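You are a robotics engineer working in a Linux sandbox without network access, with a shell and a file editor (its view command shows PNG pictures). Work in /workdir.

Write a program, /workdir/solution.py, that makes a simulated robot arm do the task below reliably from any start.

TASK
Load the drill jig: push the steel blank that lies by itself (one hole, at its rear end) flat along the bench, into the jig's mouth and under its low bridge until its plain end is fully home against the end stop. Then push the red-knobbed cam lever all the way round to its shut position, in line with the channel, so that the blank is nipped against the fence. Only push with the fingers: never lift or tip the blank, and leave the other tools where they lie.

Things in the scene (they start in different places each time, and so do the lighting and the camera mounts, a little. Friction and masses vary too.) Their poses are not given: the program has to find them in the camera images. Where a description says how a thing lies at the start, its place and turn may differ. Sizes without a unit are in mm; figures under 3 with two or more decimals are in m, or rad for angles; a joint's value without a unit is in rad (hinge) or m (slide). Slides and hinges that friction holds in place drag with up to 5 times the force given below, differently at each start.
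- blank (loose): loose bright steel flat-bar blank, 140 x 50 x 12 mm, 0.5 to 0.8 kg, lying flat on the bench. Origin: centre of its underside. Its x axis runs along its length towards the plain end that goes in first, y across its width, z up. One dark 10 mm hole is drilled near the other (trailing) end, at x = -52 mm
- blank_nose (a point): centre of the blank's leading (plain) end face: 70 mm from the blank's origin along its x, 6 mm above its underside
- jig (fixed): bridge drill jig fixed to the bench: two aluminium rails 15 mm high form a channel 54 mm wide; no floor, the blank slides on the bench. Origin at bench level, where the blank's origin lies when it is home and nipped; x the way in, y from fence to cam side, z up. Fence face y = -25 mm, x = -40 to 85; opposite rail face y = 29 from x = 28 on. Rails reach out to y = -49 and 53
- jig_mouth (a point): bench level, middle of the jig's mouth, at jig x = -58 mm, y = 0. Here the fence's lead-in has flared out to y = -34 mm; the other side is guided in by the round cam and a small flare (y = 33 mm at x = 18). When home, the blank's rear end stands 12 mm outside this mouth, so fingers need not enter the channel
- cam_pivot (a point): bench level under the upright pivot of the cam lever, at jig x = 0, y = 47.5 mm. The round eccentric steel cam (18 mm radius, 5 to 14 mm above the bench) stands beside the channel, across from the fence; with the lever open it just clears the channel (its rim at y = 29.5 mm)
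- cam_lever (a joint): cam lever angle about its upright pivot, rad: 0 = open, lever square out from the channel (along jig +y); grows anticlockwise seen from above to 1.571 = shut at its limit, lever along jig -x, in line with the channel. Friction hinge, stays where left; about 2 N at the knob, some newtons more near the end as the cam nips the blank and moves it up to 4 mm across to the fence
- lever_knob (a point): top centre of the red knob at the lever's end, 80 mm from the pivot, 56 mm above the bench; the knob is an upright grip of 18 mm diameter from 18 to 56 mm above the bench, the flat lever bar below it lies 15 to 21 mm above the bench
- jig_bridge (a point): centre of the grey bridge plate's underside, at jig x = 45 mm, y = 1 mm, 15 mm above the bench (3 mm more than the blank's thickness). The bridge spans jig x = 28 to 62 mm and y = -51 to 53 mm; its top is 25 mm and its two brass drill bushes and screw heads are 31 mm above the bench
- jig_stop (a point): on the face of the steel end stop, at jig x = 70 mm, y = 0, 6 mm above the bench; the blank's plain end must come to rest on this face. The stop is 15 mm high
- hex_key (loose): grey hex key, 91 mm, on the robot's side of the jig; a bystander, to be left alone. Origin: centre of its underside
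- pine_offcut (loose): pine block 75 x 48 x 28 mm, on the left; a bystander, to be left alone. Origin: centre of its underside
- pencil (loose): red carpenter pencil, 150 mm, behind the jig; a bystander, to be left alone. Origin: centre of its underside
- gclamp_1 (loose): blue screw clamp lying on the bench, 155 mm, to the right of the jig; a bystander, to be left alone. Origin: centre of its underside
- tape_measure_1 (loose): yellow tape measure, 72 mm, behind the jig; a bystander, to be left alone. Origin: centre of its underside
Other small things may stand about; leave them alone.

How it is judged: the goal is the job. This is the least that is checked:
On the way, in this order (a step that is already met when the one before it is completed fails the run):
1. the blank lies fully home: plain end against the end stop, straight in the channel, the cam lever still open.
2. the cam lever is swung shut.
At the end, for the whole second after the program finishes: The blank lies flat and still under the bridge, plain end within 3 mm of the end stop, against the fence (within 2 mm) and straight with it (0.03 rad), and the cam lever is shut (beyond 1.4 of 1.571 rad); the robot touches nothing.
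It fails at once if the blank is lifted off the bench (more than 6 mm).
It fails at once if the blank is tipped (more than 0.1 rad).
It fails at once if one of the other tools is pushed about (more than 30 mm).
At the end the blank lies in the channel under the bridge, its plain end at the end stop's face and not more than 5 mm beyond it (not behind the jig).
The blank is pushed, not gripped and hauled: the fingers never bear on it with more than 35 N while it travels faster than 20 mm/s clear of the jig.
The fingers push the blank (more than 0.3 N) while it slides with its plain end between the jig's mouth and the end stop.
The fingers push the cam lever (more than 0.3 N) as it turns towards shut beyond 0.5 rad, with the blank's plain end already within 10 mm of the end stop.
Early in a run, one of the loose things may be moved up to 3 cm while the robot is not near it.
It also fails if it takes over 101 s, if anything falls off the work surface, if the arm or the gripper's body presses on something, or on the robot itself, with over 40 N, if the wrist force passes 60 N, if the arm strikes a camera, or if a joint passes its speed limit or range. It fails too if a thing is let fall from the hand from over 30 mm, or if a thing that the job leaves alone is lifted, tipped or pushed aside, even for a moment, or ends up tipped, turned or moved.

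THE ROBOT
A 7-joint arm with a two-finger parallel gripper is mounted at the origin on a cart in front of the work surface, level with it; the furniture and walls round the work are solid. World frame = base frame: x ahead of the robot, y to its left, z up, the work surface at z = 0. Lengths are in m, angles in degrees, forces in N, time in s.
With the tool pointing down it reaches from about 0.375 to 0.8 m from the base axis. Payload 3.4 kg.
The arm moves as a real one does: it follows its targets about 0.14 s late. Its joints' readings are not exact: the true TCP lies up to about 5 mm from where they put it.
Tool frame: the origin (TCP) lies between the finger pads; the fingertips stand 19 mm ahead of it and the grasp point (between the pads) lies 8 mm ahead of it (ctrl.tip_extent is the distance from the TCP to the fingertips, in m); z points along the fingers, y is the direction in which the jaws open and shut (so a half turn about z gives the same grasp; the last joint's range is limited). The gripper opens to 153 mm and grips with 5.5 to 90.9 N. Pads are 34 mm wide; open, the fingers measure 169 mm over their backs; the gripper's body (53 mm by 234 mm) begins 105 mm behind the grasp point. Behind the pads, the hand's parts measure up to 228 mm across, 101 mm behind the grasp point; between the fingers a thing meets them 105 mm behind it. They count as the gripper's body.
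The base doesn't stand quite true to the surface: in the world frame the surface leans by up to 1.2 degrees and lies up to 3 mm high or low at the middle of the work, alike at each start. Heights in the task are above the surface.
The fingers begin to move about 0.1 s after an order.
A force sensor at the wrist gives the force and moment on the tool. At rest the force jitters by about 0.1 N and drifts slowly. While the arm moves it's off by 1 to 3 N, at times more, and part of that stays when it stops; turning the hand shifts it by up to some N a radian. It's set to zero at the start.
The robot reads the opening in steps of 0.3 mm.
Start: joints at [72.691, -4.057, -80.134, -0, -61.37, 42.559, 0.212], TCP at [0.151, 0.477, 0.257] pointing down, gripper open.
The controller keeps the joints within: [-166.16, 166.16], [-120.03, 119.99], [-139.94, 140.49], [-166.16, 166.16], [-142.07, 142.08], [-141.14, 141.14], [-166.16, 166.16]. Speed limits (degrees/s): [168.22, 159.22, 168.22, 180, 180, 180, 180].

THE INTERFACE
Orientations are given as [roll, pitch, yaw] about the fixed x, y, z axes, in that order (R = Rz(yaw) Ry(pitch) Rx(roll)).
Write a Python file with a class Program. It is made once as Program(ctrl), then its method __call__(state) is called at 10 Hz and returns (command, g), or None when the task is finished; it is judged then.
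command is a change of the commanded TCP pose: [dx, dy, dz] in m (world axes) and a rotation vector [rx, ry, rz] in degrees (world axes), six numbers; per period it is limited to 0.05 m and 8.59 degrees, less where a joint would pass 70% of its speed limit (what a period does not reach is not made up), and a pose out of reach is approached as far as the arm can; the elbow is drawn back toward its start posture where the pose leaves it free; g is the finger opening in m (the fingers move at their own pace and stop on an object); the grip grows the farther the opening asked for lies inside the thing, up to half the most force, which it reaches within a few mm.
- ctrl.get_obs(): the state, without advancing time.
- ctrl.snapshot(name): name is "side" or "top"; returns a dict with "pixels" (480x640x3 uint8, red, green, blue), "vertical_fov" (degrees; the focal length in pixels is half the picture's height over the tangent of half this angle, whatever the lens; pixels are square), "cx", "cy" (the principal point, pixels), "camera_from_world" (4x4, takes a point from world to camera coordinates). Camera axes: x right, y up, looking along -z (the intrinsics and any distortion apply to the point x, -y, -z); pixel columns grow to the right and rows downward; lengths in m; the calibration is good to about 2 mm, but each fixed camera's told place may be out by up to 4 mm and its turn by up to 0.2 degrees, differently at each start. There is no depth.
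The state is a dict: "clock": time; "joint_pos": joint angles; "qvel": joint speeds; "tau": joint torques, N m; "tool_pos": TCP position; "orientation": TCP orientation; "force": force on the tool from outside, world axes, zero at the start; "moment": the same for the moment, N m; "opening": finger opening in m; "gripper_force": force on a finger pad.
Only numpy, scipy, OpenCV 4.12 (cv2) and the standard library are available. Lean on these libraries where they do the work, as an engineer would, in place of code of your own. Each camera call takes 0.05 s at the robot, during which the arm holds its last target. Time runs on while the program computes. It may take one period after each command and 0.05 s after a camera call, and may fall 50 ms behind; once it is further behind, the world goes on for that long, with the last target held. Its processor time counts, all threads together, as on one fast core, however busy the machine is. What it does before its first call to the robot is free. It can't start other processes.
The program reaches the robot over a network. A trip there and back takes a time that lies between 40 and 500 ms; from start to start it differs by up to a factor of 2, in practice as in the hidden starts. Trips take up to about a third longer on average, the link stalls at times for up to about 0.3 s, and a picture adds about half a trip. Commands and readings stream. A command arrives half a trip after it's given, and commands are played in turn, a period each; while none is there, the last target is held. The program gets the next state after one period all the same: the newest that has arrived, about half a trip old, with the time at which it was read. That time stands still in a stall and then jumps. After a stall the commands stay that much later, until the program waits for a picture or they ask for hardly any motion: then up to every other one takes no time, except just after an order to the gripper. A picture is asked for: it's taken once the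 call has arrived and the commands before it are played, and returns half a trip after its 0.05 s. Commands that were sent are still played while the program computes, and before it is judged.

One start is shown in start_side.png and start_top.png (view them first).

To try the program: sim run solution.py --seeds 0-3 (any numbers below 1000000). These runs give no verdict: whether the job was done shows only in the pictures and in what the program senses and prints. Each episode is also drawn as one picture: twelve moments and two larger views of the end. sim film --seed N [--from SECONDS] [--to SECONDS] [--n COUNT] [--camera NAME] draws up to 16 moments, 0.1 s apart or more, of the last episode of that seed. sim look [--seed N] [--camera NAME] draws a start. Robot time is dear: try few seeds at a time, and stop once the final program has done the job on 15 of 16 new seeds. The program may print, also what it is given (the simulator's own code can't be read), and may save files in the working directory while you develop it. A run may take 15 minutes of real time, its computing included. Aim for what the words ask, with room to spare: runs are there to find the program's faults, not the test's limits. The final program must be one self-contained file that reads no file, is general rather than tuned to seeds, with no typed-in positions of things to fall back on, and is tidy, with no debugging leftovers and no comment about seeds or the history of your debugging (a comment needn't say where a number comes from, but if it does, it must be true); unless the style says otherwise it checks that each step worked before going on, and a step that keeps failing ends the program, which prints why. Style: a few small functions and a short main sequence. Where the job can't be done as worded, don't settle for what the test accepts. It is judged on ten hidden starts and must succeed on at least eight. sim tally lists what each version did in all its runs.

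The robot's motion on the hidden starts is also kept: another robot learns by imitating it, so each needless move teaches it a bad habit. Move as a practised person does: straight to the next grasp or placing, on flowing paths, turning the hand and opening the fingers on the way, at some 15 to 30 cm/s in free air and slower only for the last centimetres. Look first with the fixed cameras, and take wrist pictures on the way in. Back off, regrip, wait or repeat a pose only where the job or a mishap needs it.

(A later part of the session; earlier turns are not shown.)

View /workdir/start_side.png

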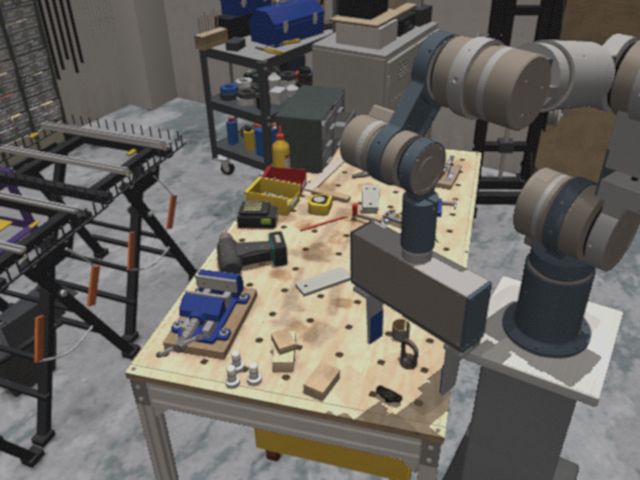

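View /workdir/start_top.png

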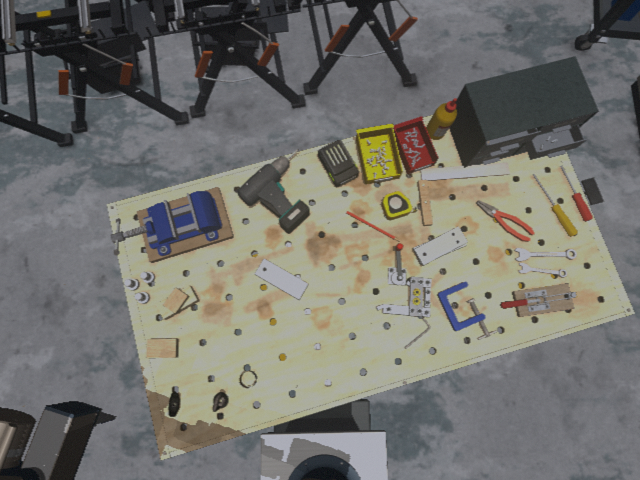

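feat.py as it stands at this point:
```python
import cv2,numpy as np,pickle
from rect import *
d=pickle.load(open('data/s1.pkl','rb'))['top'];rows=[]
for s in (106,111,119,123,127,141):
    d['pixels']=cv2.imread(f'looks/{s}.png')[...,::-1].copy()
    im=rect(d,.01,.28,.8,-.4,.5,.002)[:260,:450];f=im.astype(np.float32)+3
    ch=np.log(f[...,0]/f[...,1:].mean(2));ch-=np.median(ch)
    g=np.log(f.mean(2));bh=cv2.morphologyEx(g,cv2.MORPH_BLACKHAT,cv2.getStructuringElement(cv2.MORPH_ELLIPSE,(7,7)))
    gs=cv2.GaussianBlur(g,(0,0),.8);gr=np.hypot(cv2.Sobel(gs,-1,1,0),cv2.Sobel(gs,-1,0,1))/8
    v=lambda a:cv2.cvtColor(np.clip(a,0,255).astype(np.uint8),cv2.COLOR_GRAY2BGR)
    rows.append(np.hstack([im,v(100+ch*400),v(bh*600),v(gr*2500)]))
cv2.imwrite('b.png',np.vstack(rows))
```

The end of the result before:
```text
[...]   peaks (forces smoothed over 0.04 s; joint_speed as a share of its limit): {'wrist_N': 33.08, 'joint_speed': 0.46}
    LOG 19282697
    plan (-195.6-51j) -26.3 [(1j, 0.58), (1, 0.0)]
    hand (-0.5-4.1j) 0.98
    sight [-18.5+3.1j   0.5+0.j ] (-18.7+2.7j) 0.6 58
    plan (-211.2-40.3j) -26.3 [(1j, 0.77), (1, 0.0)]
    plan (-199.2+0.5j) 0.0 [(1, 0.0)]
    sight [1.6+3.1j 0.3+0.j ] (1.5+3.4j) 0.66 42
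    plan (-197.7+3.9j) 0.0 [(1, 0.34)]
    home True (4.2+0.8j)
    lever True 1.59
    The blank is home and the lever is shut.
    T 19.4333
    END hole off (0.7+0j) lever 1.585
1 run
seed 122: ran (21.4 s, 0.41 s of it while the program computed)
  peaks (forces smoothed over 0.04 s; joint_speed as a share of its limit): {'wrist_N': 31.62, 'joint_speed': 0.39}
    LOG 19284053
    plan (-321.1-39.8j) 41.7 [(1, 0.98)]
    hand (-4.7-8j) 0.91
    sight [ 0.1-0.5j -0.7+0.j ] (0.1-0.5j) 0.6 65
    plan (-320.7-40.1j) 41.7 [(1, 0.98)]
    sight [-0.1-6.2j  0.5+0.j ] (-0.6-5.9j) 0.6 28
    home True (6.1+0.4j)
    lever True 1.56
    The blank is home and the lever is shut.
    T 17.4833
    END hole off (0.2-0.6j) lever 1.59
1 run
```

```bash
cd /workdir; (sim run solution.py --seeds 4000-4007; sim run solution.py --seeds 4008-4015) | grep -v -E 'printed|drawn' | sed 's/peaks (.*limit)//'; sim tally | tail -1; python3 - <<'E'
import glob,cv2,numpy as np
ims=[]
for f in sorted(glob.glob('pics/film_*_40??.png'),key=lambda f:f[-8:]):
    im=cv2.imread(f)[675+150:675+330,600+230:600+430];im=cv2.resize(im,None,fx=2.4,fy=2.4,interpolation=cv2.INTER_CUBIC);cv2.putText(im,f[-8:-4],(5,25),0,.8,(255,255,255),2);ims.append(im)
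ims+=[im*0]*8;cv2.imwrite('a.png',np.vstack([np.hstack(ims[i:i+4]) for i in range(0,16,4)]))
E
```

View /workdir/a.png

```text
seed 4000: ran (22.25 s, 0.59 s of it while the program computed)
  : {'wrist_N': 35.6, 'joint_speed': 0.39}
    The blank is home and the lever is shut.
seed 4001: ran (26.38 s, 2.38 s of it while the program computed)
  : {'wrist_N': 31.52, 'joint_speed': 0.4}
    The blank is home and the lever is shut.
seed 4002: ran (18.25 s, 0.25 s of it while the program computed)
  : {'wrist_N': 28.23, 'joint_speed': 0.38}
    The blank is home and the lever is shut.
seed 4003: ran (2.83 s, 1.16 s of it while the program computed)
  : {'wrist_N': 0.03, 'joint_speed': 0.0}
    Stopped: the blank cannot reach the jig without moving something that must be left alone
seed 4004: ran (17.68 s, 0.16 s of it while the program computed)
  : {'wrist_N': 32.8, 'joint_speed': 0.38}
    The blank is home and the lever is shut.
seed 4005: ran (17.63 s, 0.34 s of it while the program computed)
  : {'wrist_N': 28.17, 'joint_speed': 0.4}
    The blank is home and the lever is shut.
seed 4006: ran (2.28 s, 0.81 s of it while the program computed)
  : {'wrist_N': 0.03, 'joint_speed': 0.0}
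    Stopped: the blank cannot reach the jig without moving something that must be left alone
seed 4007: ran (21.0 s, 0.21 s of it while the program computed)
  : {'wrist_N': 35.16, 'joint_speed': 0.46}
    The blank is home and the lever is shut.
8 run
seed 4008: ran (18.26 s, 0.35 s of it while the program computed)
  : {'wrist_N': 31.6, 'joint_speed': 0.39}
    The blank is home and the lever is shut.
seed 4009: ran (19.1 s, 0.23 s of it while the program computed)
  : {'wrist_N': 38.65, 'joint_speed': 0.38}
    The blank is home and the lever is shut.
seed 4010: ran (22.61 s, 0.38 s of it while the program computed)
  : {'wrist_N': 35.73, 'joint_speed': 0.4}
    The blank is home and the lever is shut.
seed 4011: ran (23.4 s, 0.63 s of it while the program computed)
  : {'wrist_N': 32.46, 'joint_speed': 0.47}
    The blank is home and the lever is shut.
seed 4012: ran (22.38 s, 0.52 s of it while the program computed)
  : {'wrist_N': 34.08, 'joint_speed': 0.49}
    The blank is home and the lever is shut.
seed 4013: ran (23.81 s, 0.57 s of it while the program computed)
  : {'wrist_N': 34.02, 'joint_speed': 0.38}
    The blank is home and the lever is shut.
seed 4014: ran (24.52 s, 0.32 s of it while the program computed)
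  : {'wrist_N': 35.11, 'joint_speed': 0.38}
    The blank is home and the lever is shut.
seed 4015: ran (19.64 s, 0.27 s of it while the program computed)
  : {'wrist_N': 32.88, 'joint_speed': 0.4}
    The blank is home and the lever is shut.
8 run
version 17, solution.py as it stands: 16 runs, on seeds 4000-4015; peak wrist force 39 N, highest fall 0 mm, largest shift of a thing to be left alone 1 mm
```

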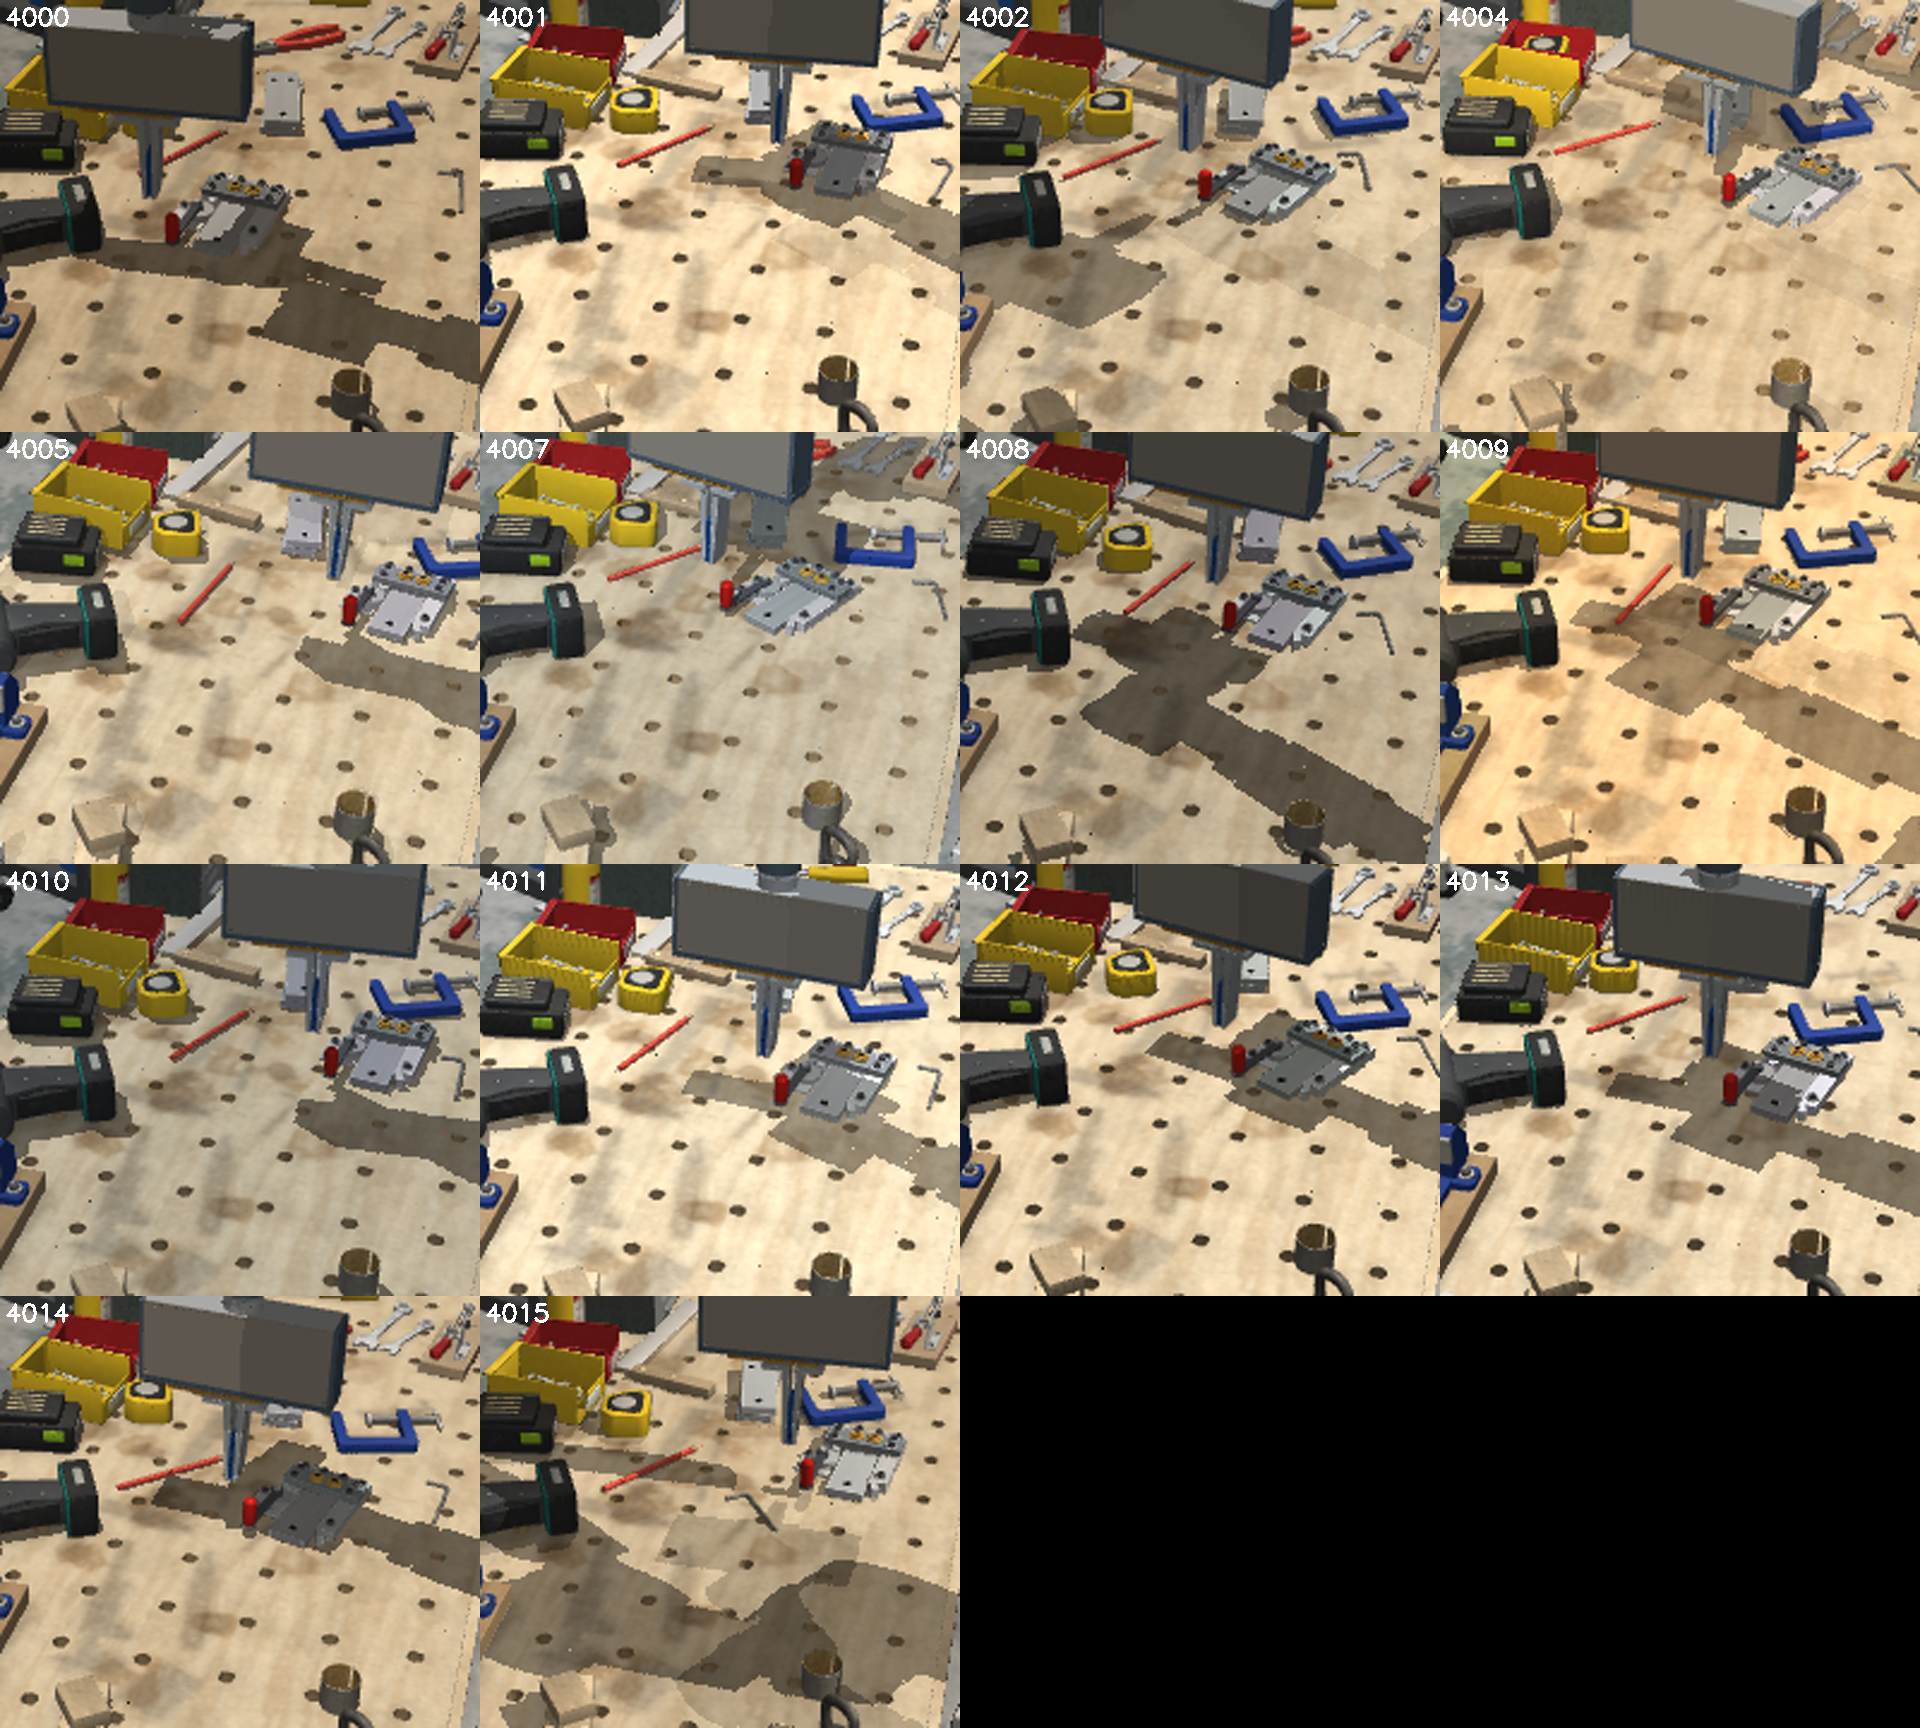

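```bash
cd /workdir; for s in 4003 4006 4001 4015 4004 4011; do f=$(sim look --seed $s --camera top | awk '{print $2}'); cp $f looks/$s.png; done; python3 - <<'E'
exec(open('solution.py').read())
import pickle
d=pickle.load(open('data/s1.pkl','rb'))['top'];ims=[]
for k in (4003,4006,4001,4015,4004,4011):
    d['pixels']=cv2.imread(f'looks/{k}.png')[...,::-1].copy();v=View(d);j=find_jig(v);b=find_blank(v);sc=map_scene(v,j,b)
    Y,X=np.mgrid[.22:-.15:-.0008,-.6:.1:.0008];W=place(j,X+1j*Y)
    im=np.dstack([v.read(np.ascontiguousarray(d['pixels'][...,i]),W,.004) for i in (2,1,0)])
    for m,col in ((sc.things,(0,0,255)),(sc.doubts,(255,0,255))):
        dd=cv2.remap(m,np.float32((W-CORNER).real/CELL),np.float32((W-CORNER).imag/CELL),1);cv2.drawContours(im,cv2.findContours(np.uint8(dd<0),1,1)[0],-1,col)
    for y in (-25,25): cv2.line(im,(0,int((220-y)/.8)),(1250,int((220-y)/.8)),(0,200,0))
    P,c=plan(sc,relative(b,j));print(k,[p.face.way for p in P],c-abs(b[0]-j[0]))
    def poly(z,c): cv2.polylines(im,[cv2.convexHull(np.int32(np.c_[(z.real+.6)/.0008,(.22-z.imag)/.0008]))],True,c)
    for p in P:
        poly(place((p.points[0],p.angles[0]),finger_rim(p.face,LANDING_GAP)),(0,0,0))
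        for i in (0,8,16,24): poly(place((p.points[i],p.angles[i]),BLANK_RIM),(200,0,0))
    cv2.putText(im,str(k),(5,25),0,.8,(255,255,255),2);ims.append(im)
cv2.imwrite('b.png',np.vstack([np.hstack(ims[i:i+2]) for i in (0,2,4)]))
E
```

View /workdir/b.png

```text
4003 [] inf
4006 [] inf
4001 [-1, 1] 0.8670212857784673
4015 [1] 0.41565283520648943
4004 [1] 0.2965705795005609
4011 [(-0-1j), 1] 0.73825114446332
```

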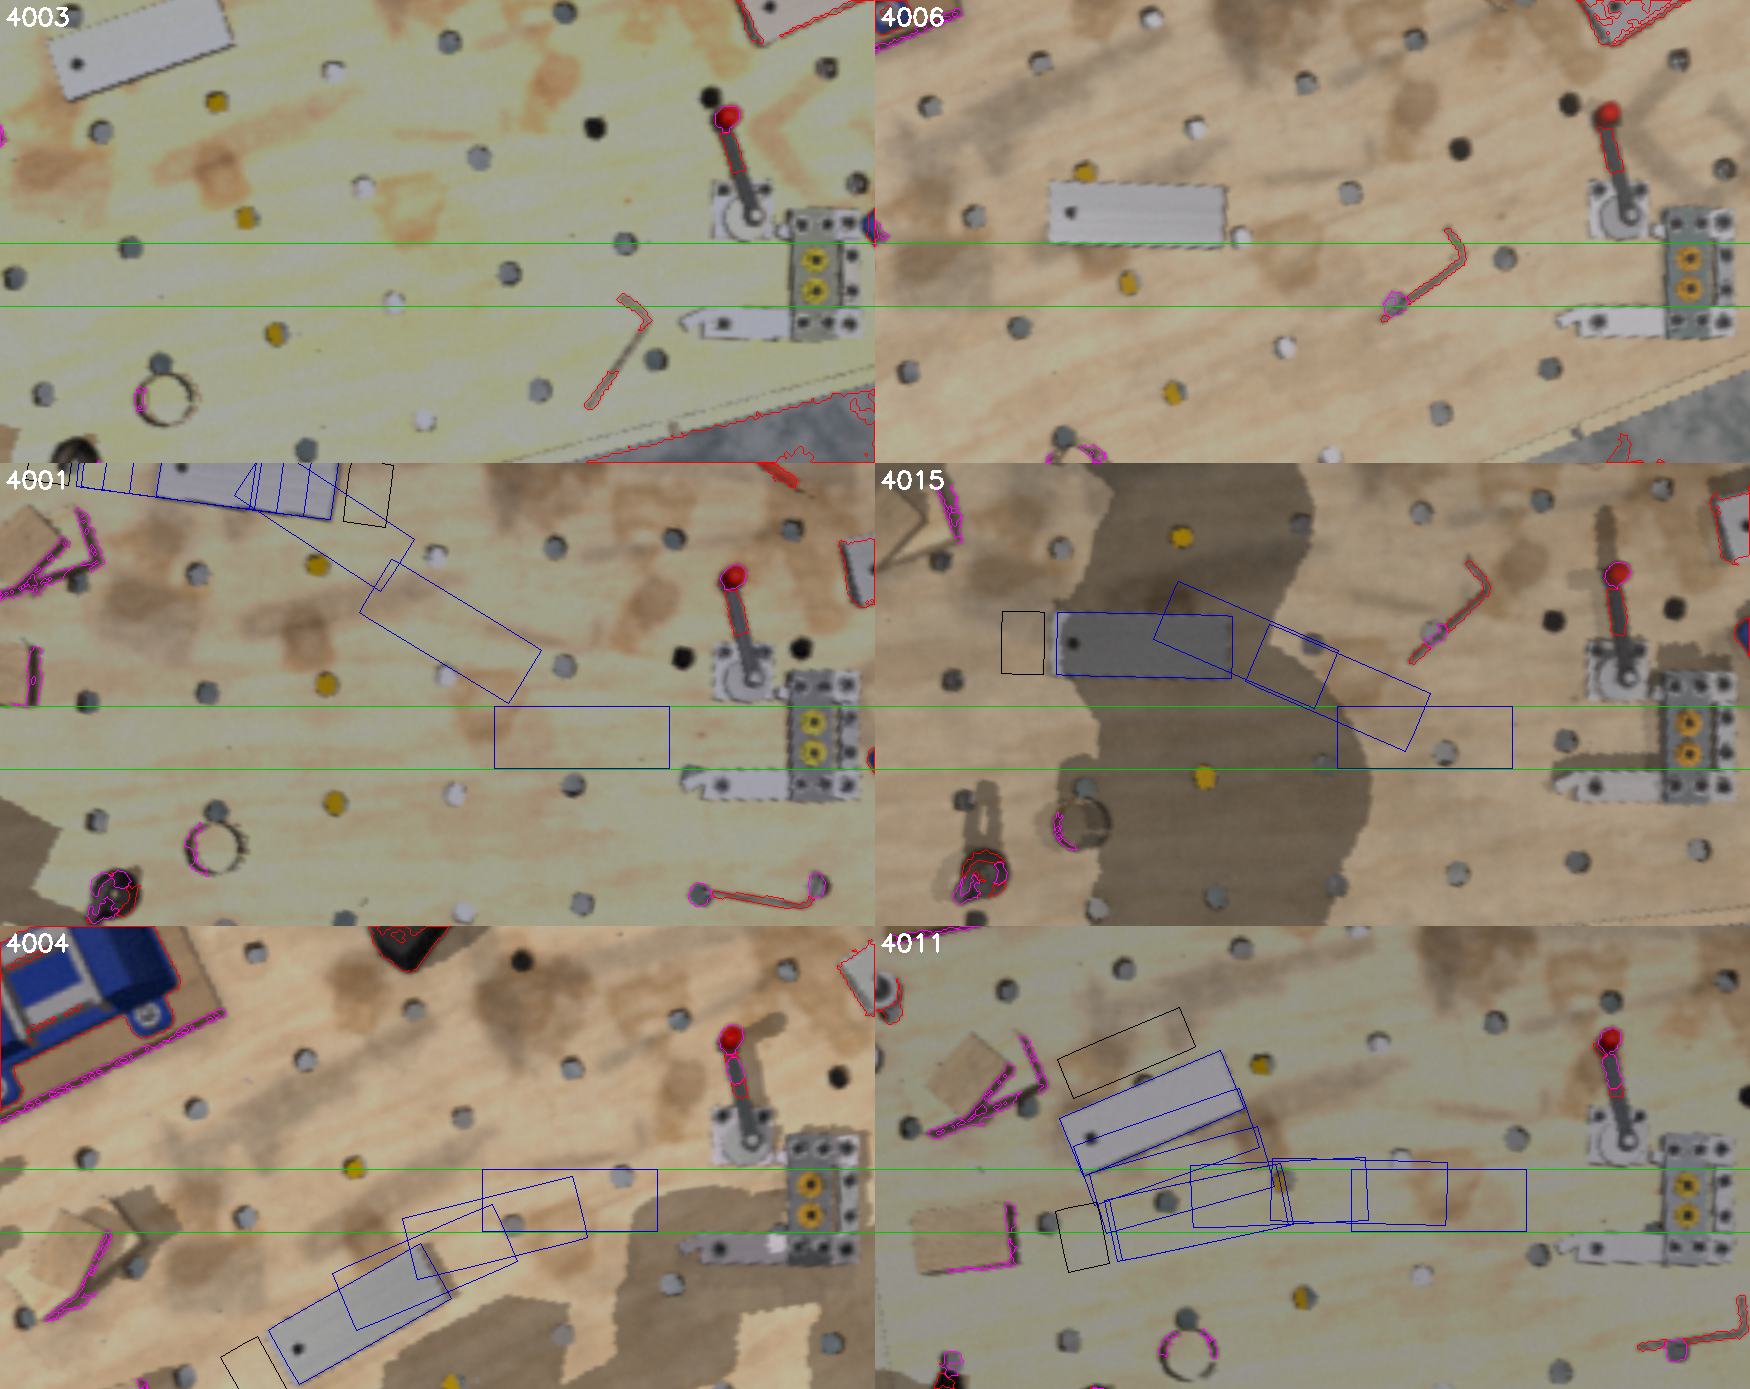

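```bash
cd /workdir && sim tally | tail -30; ls; sim --help 2>&1 | head -30
```

```bash
cd /workdir && cat solution.py
```

```text
versions 1-5: 21 runs
version 6, dev.py: 4 runs, on seeds 103,106,120,144; peak wrist force 34 N, highest fall 0 mm, largest shift of a thing to be left alone 0 mm
version 7, dev.py: 8 runs, on seeds 5,110,112,120,128,133,135,139; peak wrist force 35 N, highest fall 0 mm, largest shift of a thing to be left alone 0 mm
version 8, inj1.py: 1 runs, on seeds 105; peak wrist force 27 N, highest fall 0 mm, largest shift of a thing to be left alone 0 mm
version 9, inj2.py: 1 runs, on seeds 107; peak wrist force 14 N, highest fall 0 mm, largest shift of a thing to be left alone 0 mm
version 10, inj2.py: 1 runs, on seeds 107; peak wrist force 38 N, highest fall 0 mm, largest shift of a thing to be left alone 0 mm
version 11, inj1.py: 1 runs, on seeds 105; peak wrist force 26 N, highest fall 0 mm, largest shift of a thing to be left alone 0 mm
version 12, inj1.py: 1 runs, on seeds 105; peak wrist force 39 N, highest fall 0 mm, largest shift of a thing to be left alone 0 mm
version 13, solution.py: 16 runs, on seeds 2000-2015; peak wrist force 37 N, highest fall 0 mm, largest shift of a thing to be left alone 0 mm
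version 14, solution.py: 16 runs, on seeds 3000-3015; peak wrist force 36 N, highest fall 0 mm, largest shift of a thing to be left alone 0 mm
version 15, dev.py: 3 runs, on seeds 3000,3002,3007; peak wrist force 32 N, highest fall 0 mm, largest shift of a thing to be left alone 0 mm
version 16, dev.py: 3 runs, on seeds 122,3002,3007; peak wrist force 33 N, highest fall 0 mm, largest shift of a thing to be left alone 0 mm
version 17, solution.py as it stands: 16 runs, on seeds 4000-4015; peak wrist force 39 N, highest fall 0 mm, largest shift of a thing to be left alone 1 mm
a.png
after.txt
b.png
before.txt
build.sh
c.png
data
dev.py
devtail.py
feat.py
inj1.py
inj2.py
logs
looks
meas.py
o1.txt
o103.txt
o106.txt
o110.txt
o112.txt
o119.txt
o120.txt
o122.txt
o128.txt
o133.txt
o135.txt
o136.txt
o139.txt
o144.txt
o2.txt
o3.txt
o3000.txt
o3002.txt
o3007.txt
o4.txt
o5.txt
p2
part1.py
part2.py
part3.py
pics
plot.py
probe.py
probe2.py
rect.py
solution.py
start_side.png
start_top.png
t1.py
t10.py
t11.py
t2.py
t3.py
t3.txt
t4.py
t5.py
t6.py
t7.py
t8.py
t9.py
usage: sim [-h] {run,look,film,tally} ...

positional arguments:
  {run,look,film,tally}

options:
  -h, --help            show this help message and exit
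```

```text
"""Load the drill jig: push the blank home, then push the cam lever shut.

Points on the bench are complex numbers x + iy (m); a pose is (point, angle in rad).
"""
from collections import namedtuple

import cv2
import numpy as np
from scipy import ndimage
from scipy.spatial.transform import Rotation

MM = 1e-3

# The blank.
HALF_LENGTH, HALF_WIDTH, THICKNESS, HOLE = 70 * MM, 25 * MM, 12 * MM, -52 * MM

# The hand, with the blue pads as they show in side pictures. Heights are above the fingertips.
FINGER_HALF_WIDTH, FINGER_THICKNESS, FINGER_HEIGHTS = 17 * MM, 8 * MM, (0, 116 * MM)
FINGER_EDGE = 15.5 * MM  # from the hand's axis to where the fingertips' edges bear on the blank
PAD_HALF_WIDTH, PAD_THICKNESS, PAD_HEIGHTS = 13 * MM, 0.5 * MM, (3 * MM, 58 * MM)
BODY = 26.5 * MM, (-117 * MM, 117 * MM), (116 * MM, 200 * MM)  # half thickness, span, heights

# The jig in its own frame. SPOTS are its dark screw heads and bush bores, measured in top pictures.
SPOTS = MM * np.array([-25 - 38j, 75 - 38j, 75 + 42j, 78 - 12j, 78 + 16j, 35 - 37.5j, 55 - 37.5j,
                       35 + 39.5j, 55 + 39.5j, 45 - 12j, 45 + 12j, -22 + 68.5j, 11.5 + 68.5j])
SPOT_HEIGHTS = MM * np.array([16] * 5 + [30] * 6 + [5] * 2)
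FENCE = MM * np.array([-58 - 34j, -40 - 25j, 85 - 25j, 85 - 49j, -42 - 49j, -56 - 43j])
CAM_SIDE = MM * np.array([-32 + 29.5j, 85 + 29.5j, 85 + 53j, 17 + 74j, -32 + 74j])
CHANNEL = MM * np.array([-32 - 25j, 85 - 25j, 85 + 29j, -32 + 29j])
MOUTH_X = -58 * MM
CHANNEL_Y = 0.5 * MM  # the blank runs in near the fence, whose lead-in is the more forgiving side
PIVOT, LEVER_LENGTH, KNOB_RADIUS, SHUT = 47.5j * MM, 80 * MM, 9 * MM, np.pi / 2

# Map of the bench within the arm's reach.
CELL, CORNER = 2 * MM, 0.2 - 0.5j
GRID = CORNER + CELL * (np.arange(320)[None, :] + 1j * np.arange(520)[:, None])


class Failure(Exception):
    """The job cannot go on; the message says why."""


def bench_z(point):
    """World height of the leaning bench, calibrated by touching it with the fingertips."""
    return 0.0013 + 0.0042 * np.real(point) - 0.0136 * np.imag(point)


def turn(angle):
    return np.exp(1j * angle)


def wrap(angle):
    return np.angle(turn(angle))


def place(pose, points):
    """Points given in a pose's frame, in the frame that the pose is given in."""
    return np.asarray(pose[0])[..., None] + turn(np.asarray(pose[1]))[..., None] * points


def relative(pose, frame):
    return (pose[0] - frame[0]) * turn(-frame[1]), wrap(pose[1] - frame[1])


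def outline(half_x, half_y, step):
    """Points round a rectangle, corners included, and their outward normals."""
    points, normals = [], []
    for normal, out, along in ((1, half_x, half_y), (-1, half_x, half_y),
                               (1j, half_y, half_x), (-1j, half_y, half_x)):
        run = np.linspace(-along, along, int(np.ceil(2 * along / step)) + 1)
        points += list(normal * (out + 1j * run))
        normals += [normal] * len(run)
    return np.array(points), np.array(normals, complex)


def on_blank(points, blank, margin):
    local = (points - blank[0]) * turn(-blank[1])
    return (abs(local.real) < HALF_LENGTH + margin) & (abs(local.imag) < HALF_WIDTH + margin)


def disc(diameter):
    return cv2.getStructuringElement(cv2.MORPH_ELLIPSE, (int(diameter / CELL) | 1,) * 2)


# ---------------------------------------------------------------- seeing

class View:
    """One picture, as feature images that can be read at points on or above the bench."""

    def __init__(self, shot):
        self.shot, self.shift = shot, 0j
        self.eye = np.linalg.inv(shot["camera_from_world"])[:3, 3]
        red, green, blue = cv2.split(shot["pixels"].astype(np.float32) + 3)
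        self.light = np.log(red + green + blue)
        self.spots = (cv2.GaussianBlur(self.light, (0, 0), 2.2)
                      - cv2.GaussianBlur(self.light, (0, 0), 0.9))
        self.red = np.log(red / green)
        # Blue against yellow hardly changes in shadow: 0 on wood, about 0.3 on grey metal.
        self.grey = np.log(2 * blue / (red + green))
        self.grey -= np.percentile(self.read(self.grey, GRID[::5, ::5]), 35)
        self.metal = np.clip(self.grey / 0.25, 0, 1)

    def project(self, points, height=0.0):
        t = self.shot["camera_from_world"]
        focal = len(self.light) / 2 / np.tan(np.radians(self.shot["vertical_fov"]) / 2)
        x, y, z = points.real + self.shift.real, points.imag + self.shift.imag, bench_z(points) + height
        right, up, back = (row[0] * x + row[1] * y + row[2] * z + row[3] for row in t[:3])
        return self.shot["cx"] - focal * right / back, self.shot["cy"] + focal * up / back

    def read(self, image, points, height=0.0):
        u, v = (np.float32(a).reshape(-1, points.shape[-1]) for a in self.project(points, height))
        return cv2.remap(image, u, v, cv2.INTER_LINEAR, borderMode=cv2.BORDER_REPLICATE).reshape(points.shape)

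    def dark_spots(self, height):
        """Where small dark spots on metal lie, if they are at this height."""
        spots = self.read(self.spots, GRID, height)
        on_metal = cv2.blur(self.read(self.metal, GRID, height), (7, 7)) > 0.3
        return GRID[(spots == cv2.dilate(spots, disc(10 * MM))) & (spots > 0.1) & on_metal]


def refine(score, pose, reach, swing):
    """The best pose near a guess, by ever finer grid searches, and its score."""
    while True:
        steps = np.linspace(-1, 1, 2 * max(2, int(reach / (4 * MM))) + 1)
        dx, dy, da = (a.ravel() for a in np.meshgrid(steps, steps, np.linspace(-1, 1, 5)))
        poses = pose[0] + reach * (dx + 1j * dy), pose[1] + swing * da
        scores = score(poses)
        best = np.argmax(scores)
        pose = poses[0][best], poses[1][best]
        if reach < 0.5 * MM:
            return pose, scores[best]
        reach, swing = min(reach / 2, 6 * MM), min(swing / 2, 0.08)


def find_jig(top):
    """Match the jig's pattern of dark spots, starting from every pair that is suitably far apart."""
    def score(poses):
        return np.minimum(top.read(top.spots, place(poses, SPOTS), SPOT_HEIGHTS), 0.45).mean(-1)

    spots = top.dark_spots(16 * MM)
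    spans = spots[None, :] - spots[:, None]
    points, angles = [], []
    for a, b in SPOTS[[[0, 1], [0, 2], [1, 2]]]:
        first, second = np.nonzero(abs(abs(spans) - abs(b - a)) < 5 * MM)
        angles += list(np.angle(spans[first, second] / (b - a)))
        points += list(spots[first] - a * turn(np.angle(spans[first, second] / (b - a))))
    if points:
        best = np.argmax(score((points, angles)))
        pose, quality = refine(score, (points[best], angles[best]), 4 * MM, 0.05)
        if quality > 0.12:
            return pose
    raise Failure("the jig is not to be seen")


def find_lever(view, jig):
    """The lever's angle, from its red knob and grey bar."""
    angles = np.arange(-0.2, SHUT + 0.2, 0.005)
    lever = place(jig, PIVOT)[0] + 0 * angles, jig[1] + np.pi / 2 + angles
    knob = place(lever, LEVER_LENGTH + 6 * MM * turn(np.linspace(0, 2 * np.pi, 12, endpoint=False)))
    bar = place(lever, MM * (np.arange(35, 65, 5)[:, None] + [-4j, 0, 4j]).ravel())
    red = np.clip(view.read(view.red, knob, 44 * MM), 0, 1).mean(-1)
    best = np.argmax(ndimage.gaussian_filter1d(red * (0.5 + view.read(view.metal, bar, 21 * MM).mean(-1)), 6))
    if red[best] < 0.22:
        raise Failure("the lever's knob is not to be seen")
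    return angles[best]


def blank_edges(view, poses):
    """The step from metal to wood at points round the blank's silhouette; NaN where it is hidden."""
    points, normals = outline(HALF_LENGTH, HALF_WIDTH, 6 * MM)
    edge, out = place(poses, points), turn(np.asarray(poses[1]))[..., None] * normals
    far_side = (out * np.conj(complex(*view.eye[:2]) - edge)).real < 0
    height = np.where(far_side, THICKNESS, 1.5 * MM)  # blur eats into the dark near flanks
    return (view.read(view.metal, edge - 3.5 * MM * out, height)
            - view.read(view.metal, edge + 3.5 * MM * out, height))


def blank_score(view, poses):
    hole = view.read(view.spots, place(poses, np.array([HOLE])), THICKNESS)[..., 0]
    return np.nan_to_num(blank_edges(view, poses)).mean(-1) + 0.3 * np.clip(np.nan_to_num(hole), 0, 0.3)


def find_blank(top):
    """The bar of the right size that has a hole near one end and none near the other."""
    holes = top.dark_spots(THICKNESS)
    found = []
    angles = np.radians(np.arange(0, 360, 3))
    for hole in holes:
        poses = hole - HOLE * turn(angles), angles
        scores = blank_score(top, poses)
        best = np.argmax(scores)
        if np.sum(on_blank(holes, (poses[0][best], angles[best]), -7 * MM)) == 1:
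            found.append((scores[best], poses[0][best], angles[best]))
    if found:
        guess = max(found, key=lambda f: f[0])[1:]
        pose, quality = refine(lambda poses: blank_score(top, poses), guess, 4 * MM, 0.05)
        if quality > 0.25:
            return pose
    raise Failure("the blank is not to be seen")


def peak(match):
    """Where a square correlation image is highest (column + i row from its middle), and how high."""
    fine = cv2.resize(match, None, fx=9, fy=9, interpolation=cv2.INTER_LANCZOS4)
    _, height, _, where = cv2.minMaxLoc(fine)
    return (complex(*where) - (len(fine) - 1) / 2 * (1 + 1j)) / 9, height


def register(side, top):
    """Shift the side view so that the bench's stains and grain lie where the top view has them."""
    def texture(view):
        grey = view.read(view.grey, GRID[150:450, 80:260])  # the middle of the arm's reach
        wood = cv2.erode(np.uint8((grey < 0.1) & (grey > -0.45)), disc(10 * MM)).astype(np.float32)
        fine, coarse = (cv2.GaussianBlur(grey * wood, (0, 0), sigma)
                        / (cv2.GaussianBlur(wood, (0, 0), sigma) + 1e-3) for sigma in (1.2, 6))
        return np.clip(fine - coarse, -0.05, 0.05) * wood, wood

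    def correlate(p, q):
        return cv2.matchTemplate(p, q[n:-n, n:-n], cv2.TM_CCORR)

    (a, wood_a), (b, wood_b), n = texture(side), texture(top), 15
    shift, quality = peak(correlate(a, b) / np.sqrt(correlate(a * a, wood_b) * correlate(wood_a, b * b)))
    if quality < 0.25:
        raise Failure("the two cameras' pictures of the bench do not match")
    side.shift += CELL * shift


def hand_box(view, hand, height, half_x, ys, heights):
    """The pixels of the corners of a box that is fixed to the hand."""
    corners = place(hand, np.array([x + 1j * y for x in (-half_x, half_x) for y in ys] * 2))
    return np.transpose(view.project(corners, height + np.repeat(heights, 4)))


def hide_hand(side, hand, height, opening):
    """Mask the hand, whose grey fingers could pass for the blank."""
    finger = opening / 2 + np.array([-1 * MM, FINGER_THICKNESS + 1 * MM])
    for box in ((FINGER_HALF_WIDTH, finger, FINGER_HEIGHTS), (FINGER_HALF_WIDTH, -finger, FINGER_HEIGHTS), BODY):
        hull = cv2.convexHull(np.int32(hand_box(side, hand, height, *box) * 16))
        for image in (side.metal, side.spots):
            cv2.fillConvexPoly(image, hull, np.nan, shift=4)


def draw_pads(side, hand, height, opening, corner, size, zoom=4):
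    """The share of each pixel that the blue pads should fill, in a square patch of the picture."""
    near = np.sign(relative((complex(*side.eye[:2]), 0), hand)[0].imag)
    pad, finger = opening / 2 + np.array([[0, PAD_THICKNESS], [PAD_THICKNESS, FINGER_THICKNESS]])
    drawing = np.zeros((size * zoom,) * 2, np.float32)
    for blue, box in ((1, (PAD_HALF_WIDTH, -near * pad, PAD_HEIGHTS)), (1, (PAD_HALF_WIDTH, near * pad, PAD_HEIGHTS)),
                      (0, (PAD_HALF_WIDTH, near * finger, FINGER_HEIGHTS)), (0, BODY)):
        pixels = (hand_box(side, hand, height, *box) - corner + 0.5) * zoom - 0.5
        cv2.fillConvexPoly(drawing, cv2.convexHull(np.int32(pixels * 16)), blue, shift=4)
    return cv2.GaussianBlur(cv2.resize(drawing, (size, size), interpolation=cv2.INTER_AREA), (0, 0), 0.7)


def find_hand(side, hand, height, opening, size=64, search=6):
    """How far the hand's blue pads appear from where the arm puts them; None if they don't show."""
    middle = height + np.mean(PAD_HEIGHTS)
    pixels = np.array(side.project(hand[0] + np.array([0, MM, 1j * MM]), middle))
    corner = np.round(pixels[:, 0]) - size // 2
    pads = draw_pads(side, hand, height, opening, corner, size)
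    if pads.sum() < 15:
        return None
    blue = cv2.getRectSubPix(np.clip(side.grey - 0.35, 0, 0.5), (size + 2 * search,) * 2,
                             tuple(corner + (size - 1) / 2))
    around = np.float32(cv2.dilate(pads, np.ones((5, 5))) > 0.1)
    match = cv2.matchTemplate(blue, pads, cv2.TM_CCOEFF_NORMED, mask=around)
    shift, quality = peak(np.nan_to_num(match, posinf=0, neginf=0))
    error = MM * complex(*np.linalg.solve(pixels[:, 1:] - pixels[:, :1], [shift.real, shift.imag]))
    return error if quality > 0.7 and abs(error) < 16 * MM else None


def fill(polygon):
    corners = (polygon - CORNER) / CELL
    return cv2.fillPoly(np.zeros(GRID.shape, np.uint8),
                        [np.int32(np.c_[corners.real, corners.imag] * 16)], 1, shift=4) > 0


def grow(mask, by):
    return cv2.dilate(np.uint8(mask), disc(2 * by)) > 0


def large_parts(mask, size):
    """The connected parts of a mask that are longer than size."""
    _, labels, stats, _ = cv2.connectedComponentsWithStats(np.uint8(mask))
    return mask & (stats[:, 2:4].max(1) * CELL > size)[labels]


def surroundings(image):
    """The median over some 30 mm around each cell."""
    low, step = image.min(), np.ptp(image) / 255
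    return low + step * cv2.medianBlur(np.uint8((image - low) / step + 0.5), 15)


def distance_to(mask):
    """Distance of each cell from a mask, negative inside it."""
    outside, inside = (cv2.distanceTransform(np.uint8(m), cv2.DIST_L2, 5) for m in (~mask, mask))
    return CELL * np.where(mask, 0.5 - inside, outside - 0.5)


def clearance(maps, points):
    """For each distance map, the least distance over each row of points."""
    cells = np.complex64((points - CORNER) * (1 / CELL)).view(np.float32).reshape(*points.shape, 2)
    return np.array([cv2.remap(m, cells, None, cv2.INTER_LINEAR).min(-1) for m in maps])


Scene = namedtuple("Scene", "jig walls things doubts")


def map_scene(top, jig, blank):
    """Distance maps to the jig's walls, to things on the bench, and to edges that may be things."""
    walls = fill(place(jig, FENCE)) | fill(place(jig, CAM_SIDE))
    grey, red, light = (top.read(image, GRID, 5 * MM) for image in (top.grey, top.red, top.light))
    grey = cv2.GaussianBlur(grey, (0, 0), 0.7)
    # Over-exposed wood looks a little grey too, so faint grey counts only where it is also dark.
    dark = light < surroundings(light) - 0.1
    faint = grey > np.minimum(surroundings(grey), 0) + 0.06
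    coloured = (grey > 0.24) | faint & dark | (grey < -0.45) | (red > 0.5)
    unknown = ~grow(fill(place(jig, CHANNEL)) | walls, 8 * MM) & ~on_blank(GRID, blank, 5 * MM)
    things = large_parts(coloured & unknown, 29 * MM)  # the bench's dog holes are smaller
< truncated lines 320-485 >
...------------------------------------------- moving

PUSH_HEIGHT, KNOB_HEIGHT, LOOK_HEIGHT, CLEAR_HEIGHT = 4.5 * MM, 34 * MM, 55 * MM, 80 * MM
AIR_SPEED, PUSH_SPEED, CHANNEL_SPEED = 0.28, 0.12, 0.06
TOUCH_SPEED, THROAT_SPEED, CREEP_SPEED = 0.04, 0.025, 0.01
ACCELERATION, PERIOD = 0.6, 0.1
TURN_RADIUS = 0.21  # turning the hand by 1 rad takes as long as flying it this far


def track(points, height, yaw, speed):
    """Rows of x, y, fingertip height above the bench, hand yaw and top speed."""
    return np.column_stack(np.broadcast_arrays(np.real(points), np.imag(points), height, yaw, speed))


def rounded(rows, radius):
    """A track with its corners cut by curves."""
    out, s = [rows[:1]], np.linspace(0, 1, 9)[:, None]
    for before, corner, after in zip(rows, rows[1:], rows[2:]):
        a, b = (corner + (row - corner) * min(0.5, radius / (np.linalg.norm((row - corner)[:3]) + 1e-9))
                for row in (before, after))
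        out.append(a * (1 - s) ** 2 + 2 * corner * s * (1 - s) + b * s ** 2)
    return np.vstack(out + [rows[-1:]])


def timed(rows):
    """The track's poses, one per period, with smooth changes of speed."""
    steps = np.diff(rows, axis=0)
    travel = np.linalg.norm(steps[:, :3], axis=1) + 1e-9
    effort = np.maximum(travel, TURN_RADIUS * abs(steps[:, 3]))
    along = np.r_[0, np.cumsum(effort)]
    s = np.linspace(0, along[-1], int(along[-1] / (0.5 * MM)) + 3)
    stretch = (effort / travel)[np.clip(np.searchsorted(along, s) - 1, 0, None)]
    square = np.minimum(np.interp(s, along, rows[:, 4]) * stretch, AIR_SPEED) ** 2
    square[[0, -1]] = 0
    ramp = 2 * ACCELERATION * s
    square = np.minimum(np.minimum.accumulate(square - ramp) + ramp,
                        np.minimum.accumulate((square + ramp)[::-1])[::-1] - ramp)
    speed = np.sqrt(np.maximum(square, 1e-10))
    clock = np.r_[0, np.cumsum(2 * np.diff(s) / (speed[1:] + speed[:-1]))]
    s = np.interp(np.linspace(0, clock[-1], int(clock[-1] / PERIOD) + 2)[1:], clock, s)
    return np.column_stack([np.interp(s, along, column) for column in rows.T[:4]])


class Arm:
    """Moves the downward-pointing hand along tracks; its moves are generators of commands."""

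    def __init__(self, ctrl):
        self.tip, self.state = ctrl.tip_extent, ctrl.get_obs()
        self.target, self.opening = self.state["tool_pos"].copy(), self.state["opening"]
        self.rotation = Rotation.from_euler("xyz", self.state["orientation"], degrees=True)
        self.yaw = np.radians(self.state["orientation"][2])
        self.error = 0j  # where the camera sees the hand, less where the joints put it
        self.tare()

    def tare(self):
        self.zero = self.state["force"].copy()

    def row(self, position, speed):
        point = complex(*position[:2]) + self.error
        return track(point, position[2] - self.tip - bench_z(point), self.yaw, speed)

    def pose(self):
        """The hand's commanded pose over the bench, and its fingertips' height."""
        x, y, height, yaw, _ = self.row(self.target, 0)[0]
        return (complex(x, y), yaw), height

    def yaws(self, points, headings, free):
        """The headings, give or take the half turns that need the least turning.

        A hand that is free to turn round also keeps its last joint well within its range.
        """
        options = headings + np.pi * np.arange(-4, 5)[:, None]
        excess = np.clip(abs(options + np.pi - np.angle(points)).max(1) - np.radians(130), 0, None)
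        return options[np.argmin(abs(options[:, 0] - self.yaw) + 20 * free * excess)]

    def command(self, x, y, height, yaw):
        target = np.array([x - self.error.real, y - self.error.imag, bench_z(complex(x, y)) + height + self.tip])
        rotation = Rotation.from_euler("xyz", [np.pi, 0, yaw])
        change = np.r_[target - self.target, (rotation * self.rotation.inv()).as_rotvec(degrees=True)]
        self.target, self.rotation, self.yaw = target, rotation, yaw
        return change, self.opening

    def follow(self, rows, too_hard=None, dwell=0):
        """Run along a track. If the force gets too hard, ease off at once and return where."""
        poses = timed(np.vstack([self.row(self.target, rows[0, 4]), rows]))
        for pose in list(poses) + [poses[-1]] * dwell:
            yield self.command(*pose)
            if too_hard and too_hard(self.state["force"] - self.zero):
                x, y, height, yaw, _ = self.row(self.state["tool_pos"], 0)[0]
                yield self.command(x, y, height, yaw)
                return complex(x, y)
        return None

    def arch(self, end, back_off):
        """The track that draws back from whatever was pushed and goes over everything to a place."""
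        rows = [self.row(self.target, AIR_SPEED)[0]]
        if back_off:
            rows.append(rows[0] + [back_off.real, back_off.imag, 2 * MM, 0, 0])
        rows += [np.r_[low[:2], max(low[2], CLEAR_HEIGHT), low[3], AIR_SPEED] for low in (rows[-1], end)]
        return rounded(np.array(rows + [end]), 40 * MM)


# ---------------------------------------------------------------- the job

BLANK_FORCE, LEVER_FORCE, ANY_FORCE = 10.0, 19.0, 30.0  # forces that mean a hard stop, N
BACK_OFF = 8 * MM


class Job:
    """What is known of the scene, and the steps of the job. self.blank is in the jig's frame."""

    def __init__(self, ctrl):
        self.ctrl, self.arm = ctrl, Arm(ctrl)
        self.park = self.arm.row(self.arm.target, AIR_SPEED)[0]
        self.back_off = 0j

    def run(self):
        try:
            self.survey()
            yield from self.load_blank()
            yield from self.shut_lever()
            print("The blank is home and the lever is shut.")
        except Failure as failure:
            print("Stopped:", failure)
            if self.back_off:
                yield from self.withdraw()

    def survey(self):
        self.top = View(self.ctrl.snapshot("top"))
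        self.jig, blank = find_jig(self.top), find_blank(self.top)
        self.lever = find_lever(self.top, self.jig)
        self.scene, self.blank = map_scene(self.top, self.jig, blank), relative(blank, self.jig)

    def side_view(self):
        side = View(self.ctrl.snapshot("side"))
        register(side, self.top)
        return side

    def sight_blank(self, side, held):
        """The blank's pose near where it is thought to be, or None. The arm hides it from above.

        Fingers that are pushing it hide its rear end, but then only its place sideways is in doubt.
        """
        def score(poses):
            return blank_score(side, poses) - 20 * held * abs(relative(poses, guess)[0].real)

        hide_hand(side, *self.arm.pose(), self.arm.opening)
        guess = place(self.jig, self.blank[0])[0], self.jig[1] + self.blank[1]
        pose, _ = refine(score, guess, (20 if held else 36) * MM, 0.15)
        if abs(pose[1] - guess[1]) < 0.08:  # the angle was known better than this view can tell
            pose, _ = refine(score, (pose[0], guess[1]), 4 * MM, 0)
        edges = blank_edges(side, pose)
        quality = np.nansum(edges) / max(np.isfinite(edges).sum(), 12)
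        return relative(pose, self.jig) if quality > 0.33 else None

    def next_push(self, at_hand=None):
        pushes, _ = plan(self.scene, self.blank, at_hand)
        if not pushes:
            raise Failure("the blank cannot reach the jig without moving something that must be left alone")
        return pushes[0]

    def hand_track(self, face, points, angles, offset, height, speed, free=False):
        """The hand's track that goes with a path of the blank."""
        hand = place(self.jig, np.atleast_1d(points + offset * turn(angles)))
        yaws = self.arm.yaws(hand, self.jig[1] + np.angle(face.way) + np.atleast_1d(angles), free)
        return track(hand, height, yaws, speed)

    def fly(self, end, dwell=0):
        yield from self.arm.follow(self.arm.arch(end, self.back_off), dwell=dwell)
        self.back_off = 0j

    def withdraw(self):
        (point, yaw), _ = self.arm.pose()
        yield from self.fly(track(point + self.back_off, CLEAR_HEIGHT, yaw, AIR_SPEED)[0])

    def hover(self, push):
        """Fly to above a push's start and look again at the blank, and the first time at the hand too."""
        self.arm.opening = push.face.opening
        points, angles = np.r_[self.blank[0], push.points], np.r_[self.blank[1], push.angles]
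        above = self.hand_track(push.face, points, angles, hand_offset(push.face, LANDING_GAP),
                                LOOK_HEIGHT, AIR_SPEED, free=True)[0]
        yield from self.fly(above, dwell=0 if self.arm.error else 2)
        side = self.side_view()
        if not self.arm.error:
            self.arm.error = find_hand(side, *self.arm.pose(), self.arm.opening) or 0j
        self.blank = self.sight_blank(side, held=False)

    def landing(self, face):
        """The track down beside a face, wider while the hand's place is unsure, and gently up to it."""
        self.arm.tare()
        wide = LANDING_GAP + (0 if self.arm.error else 7 * MM)
        marks = (wide, 28 * MM, PUSH_SPEED), (wide, PUSH_HEIGHT, TOUCH_SPEED), (0, PUSH_HEIGHT, TOUCH_SPEED)
        return rounded(np.vstack([self.arm.row(self.arm.target, AIR_SPEED)] + [
            self.hand_track(face, *self.blank, hand_offset(face, gap), height, speed)
            for gap, height, speed in marks]), 6 * MM)

    def slide(self, face, lead_in, points, angles, speed, aside=0.0, dwell=1):
        """Push the blank along a path and note where it has got to; True if it met a hard stop."""
        if lead_in:
            gone = abs(points - points[0])
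            speed = np.minimum(speed, np.interp(gone, [6 * MM, 14 * MM], [TOUCH_SPEED, PUSH_SPEED]))
        rows = self.hand_track(face, points, angles, hand_offset(face) + aside, PUSH_HEIGHT, speed)
        stop = yield from self.arm.follow(np.vstack([*lead_in, rows]),
                                          lambda force: np.linalg.norm(force) > BLANK_FORCE, dwell)
        self.blank = points[-1], angles[-1]
        if stop is not None:
            hand = rows[:, 0] + 1j * rows[:, 1]
            i = np.argmin(abs(hand - stop))
            self.blank = points[i] + (stop - hand[i]) * turn(-self.jig[1]), angles[i]
        self.back_off = -BACK_OFF * face.way * turn(self.jig[1] + self.blank[1])
        return stop is not None

    def check_drift(self):
        """How far the blank has drifted to its left on the fingers; None if it needs a fresh start."""
        seen = self.sight_blank(self.side_view(), held=True)
        if seen is None:
            return None
        drift, twist = relative(seen, self.blank)
        self.blank = seen
        return drift.imag if abs(drift.imag) < 8 * MM and abs(twist) < 0.08 else None

    def push_home(self, push):
        """Steer the blank to the mouth, check it there, and push on until the end stop is felt."""
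        points, angles = run_home(push)
        lead_in, aside = [self.landing(REAR)], 0.0
        nose_x = points.real + HALF_LENGTH * np.cos(angles)
        check = np.argmax(nose_x > np.clip(push.points[-1].real + HALF_LENGTH, *LOOK_NOSE_X))
        if check > 1 and (nose_x[check] - nose_x[0] > 60 * MM or np.ptp(angles) > 0.15):
            if (yield from self.slide(REAR, lead_in, points[:check], angles[:check], PUSH_SPEED, dwell=2)):
                return False
            drift = self.check_drift()
            if drift is None:
                return False
            aside = -1j * drift * np.interp(nose_x[check:], [nose_x[check - 1], -40 * MM], [0, 1])
            points, angles, lead_in = points[check:], angles[check:], []
        speed = np.interp(points.real, *zip(
            (-140 * MM, PUSH_SPEED), (-112 * MM, THROAT_SPEED), (-88 * MM, THROAT_SPEED), (-75 * MM, CHANNEL_SPEED),
            (-CREEP - 6 * MM, CHANNEL_SPEED), (-CREEP, CREEP_SPEED)))
        stopped = yield from self.slide(REAR, lead_in, points, angles, speed, aside, dwell=5)
        return stopped and self.blank[0].real > -8 * MM

    def load_blank(self):
        """Push face after face, planning afresh from each look, until the blank is home."""
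        push = self.next_push()
        for _ in range(8):
            face = push.face
            yield from self.hover(push)
            if self.blank is None:
                yield from self.fly(self.park)
                self.survey()
            else:
                push = self.next_push(face)
                if push.face is not face:
                    continue
                if face is not REAR:
                    yield from self.slide(face, [self.landing(face)], push.points, push.angles, PUSH_SPEED)
                elif (yield from self.push_home(push)):
                    return
            push = self.next_push()
        raise Failure("the blank would not go home")

    def shut_lever(self):
        """Swing the knob round with the back of the closed fingers until its limit is felt."""
        def at_limit(force):
            against = (complex(*force[:2]) * turn(-self.jig[1])).imag
            return against > LEVER_FORCE or np.linalg.norm(force) > ANY_FORCE

        # Where the end stop was felt tells how far the arm and the camera disagree along the channel.
        pivot = PIVOT + self.blank[0].real
        # The fingers run behind the knob and a little inside its circle, clear of things beyond it.
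        reach = KNOB_RADIUS + FINGER_THICKNESS + 1j * (LEVER_LENGTH - 6 * MM)
        self.arm.opening = 1 * MM
        slow = SHUT - CREEP / LEVER_LENGTH
        for _ in range(3):
            angles = np.arange(self.lever - LANDING_GAP / LEVER_LENGTH, SHUT + OVERRUN / LEVER_LENGTH, 0.01)
            hand = place(self.jig, pivot + reach * turn(angles))
            speed = np.minimum(np.interp(angles, [self.lever + 0.05, self.lever + 0.2], [TOUCH_SPEED, PUSH_SPEED]),
                               np.interp(angles, [slow - 0.2, slow], [PUSH_SPEED, CREEP_SPEED]))
            swing = track(hand, KNOB_HEIGHT, self.arm.yaws(hand, self.jig[1] + np.pi / 2 + angles, free=True), speed)
            rows = np.vstack([self.arm.arch(swing[0], self.back_off), swing])
            stop = yield from self.arm.follow(rows, at_limit, dwell=5)
            angle = angles[-1 if stop is None else np.argmin(abs(hand - stop))]
            self.back_off = BACK_OFF * turn(self.jig[1] + angle)
            yield from self.withdraw()
            if stop is not None and abs(hand - stop).min() < 5 * MM and abs(angle - SHUT) < 0.08:
                return
            self.lever = find_lever(self.side_view(), self.jig)
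            if self.lever > SHUT - 0.05:
                return
        raise Failure("the lever would not shut")


class Program:
    def __init__(self, ctrl):
        self.job = Job(ctrl)
        self.commands = self.job.run()

    def __call__(self, state):
        self.job.arm.state = state
        return next(self.commands, None)
```

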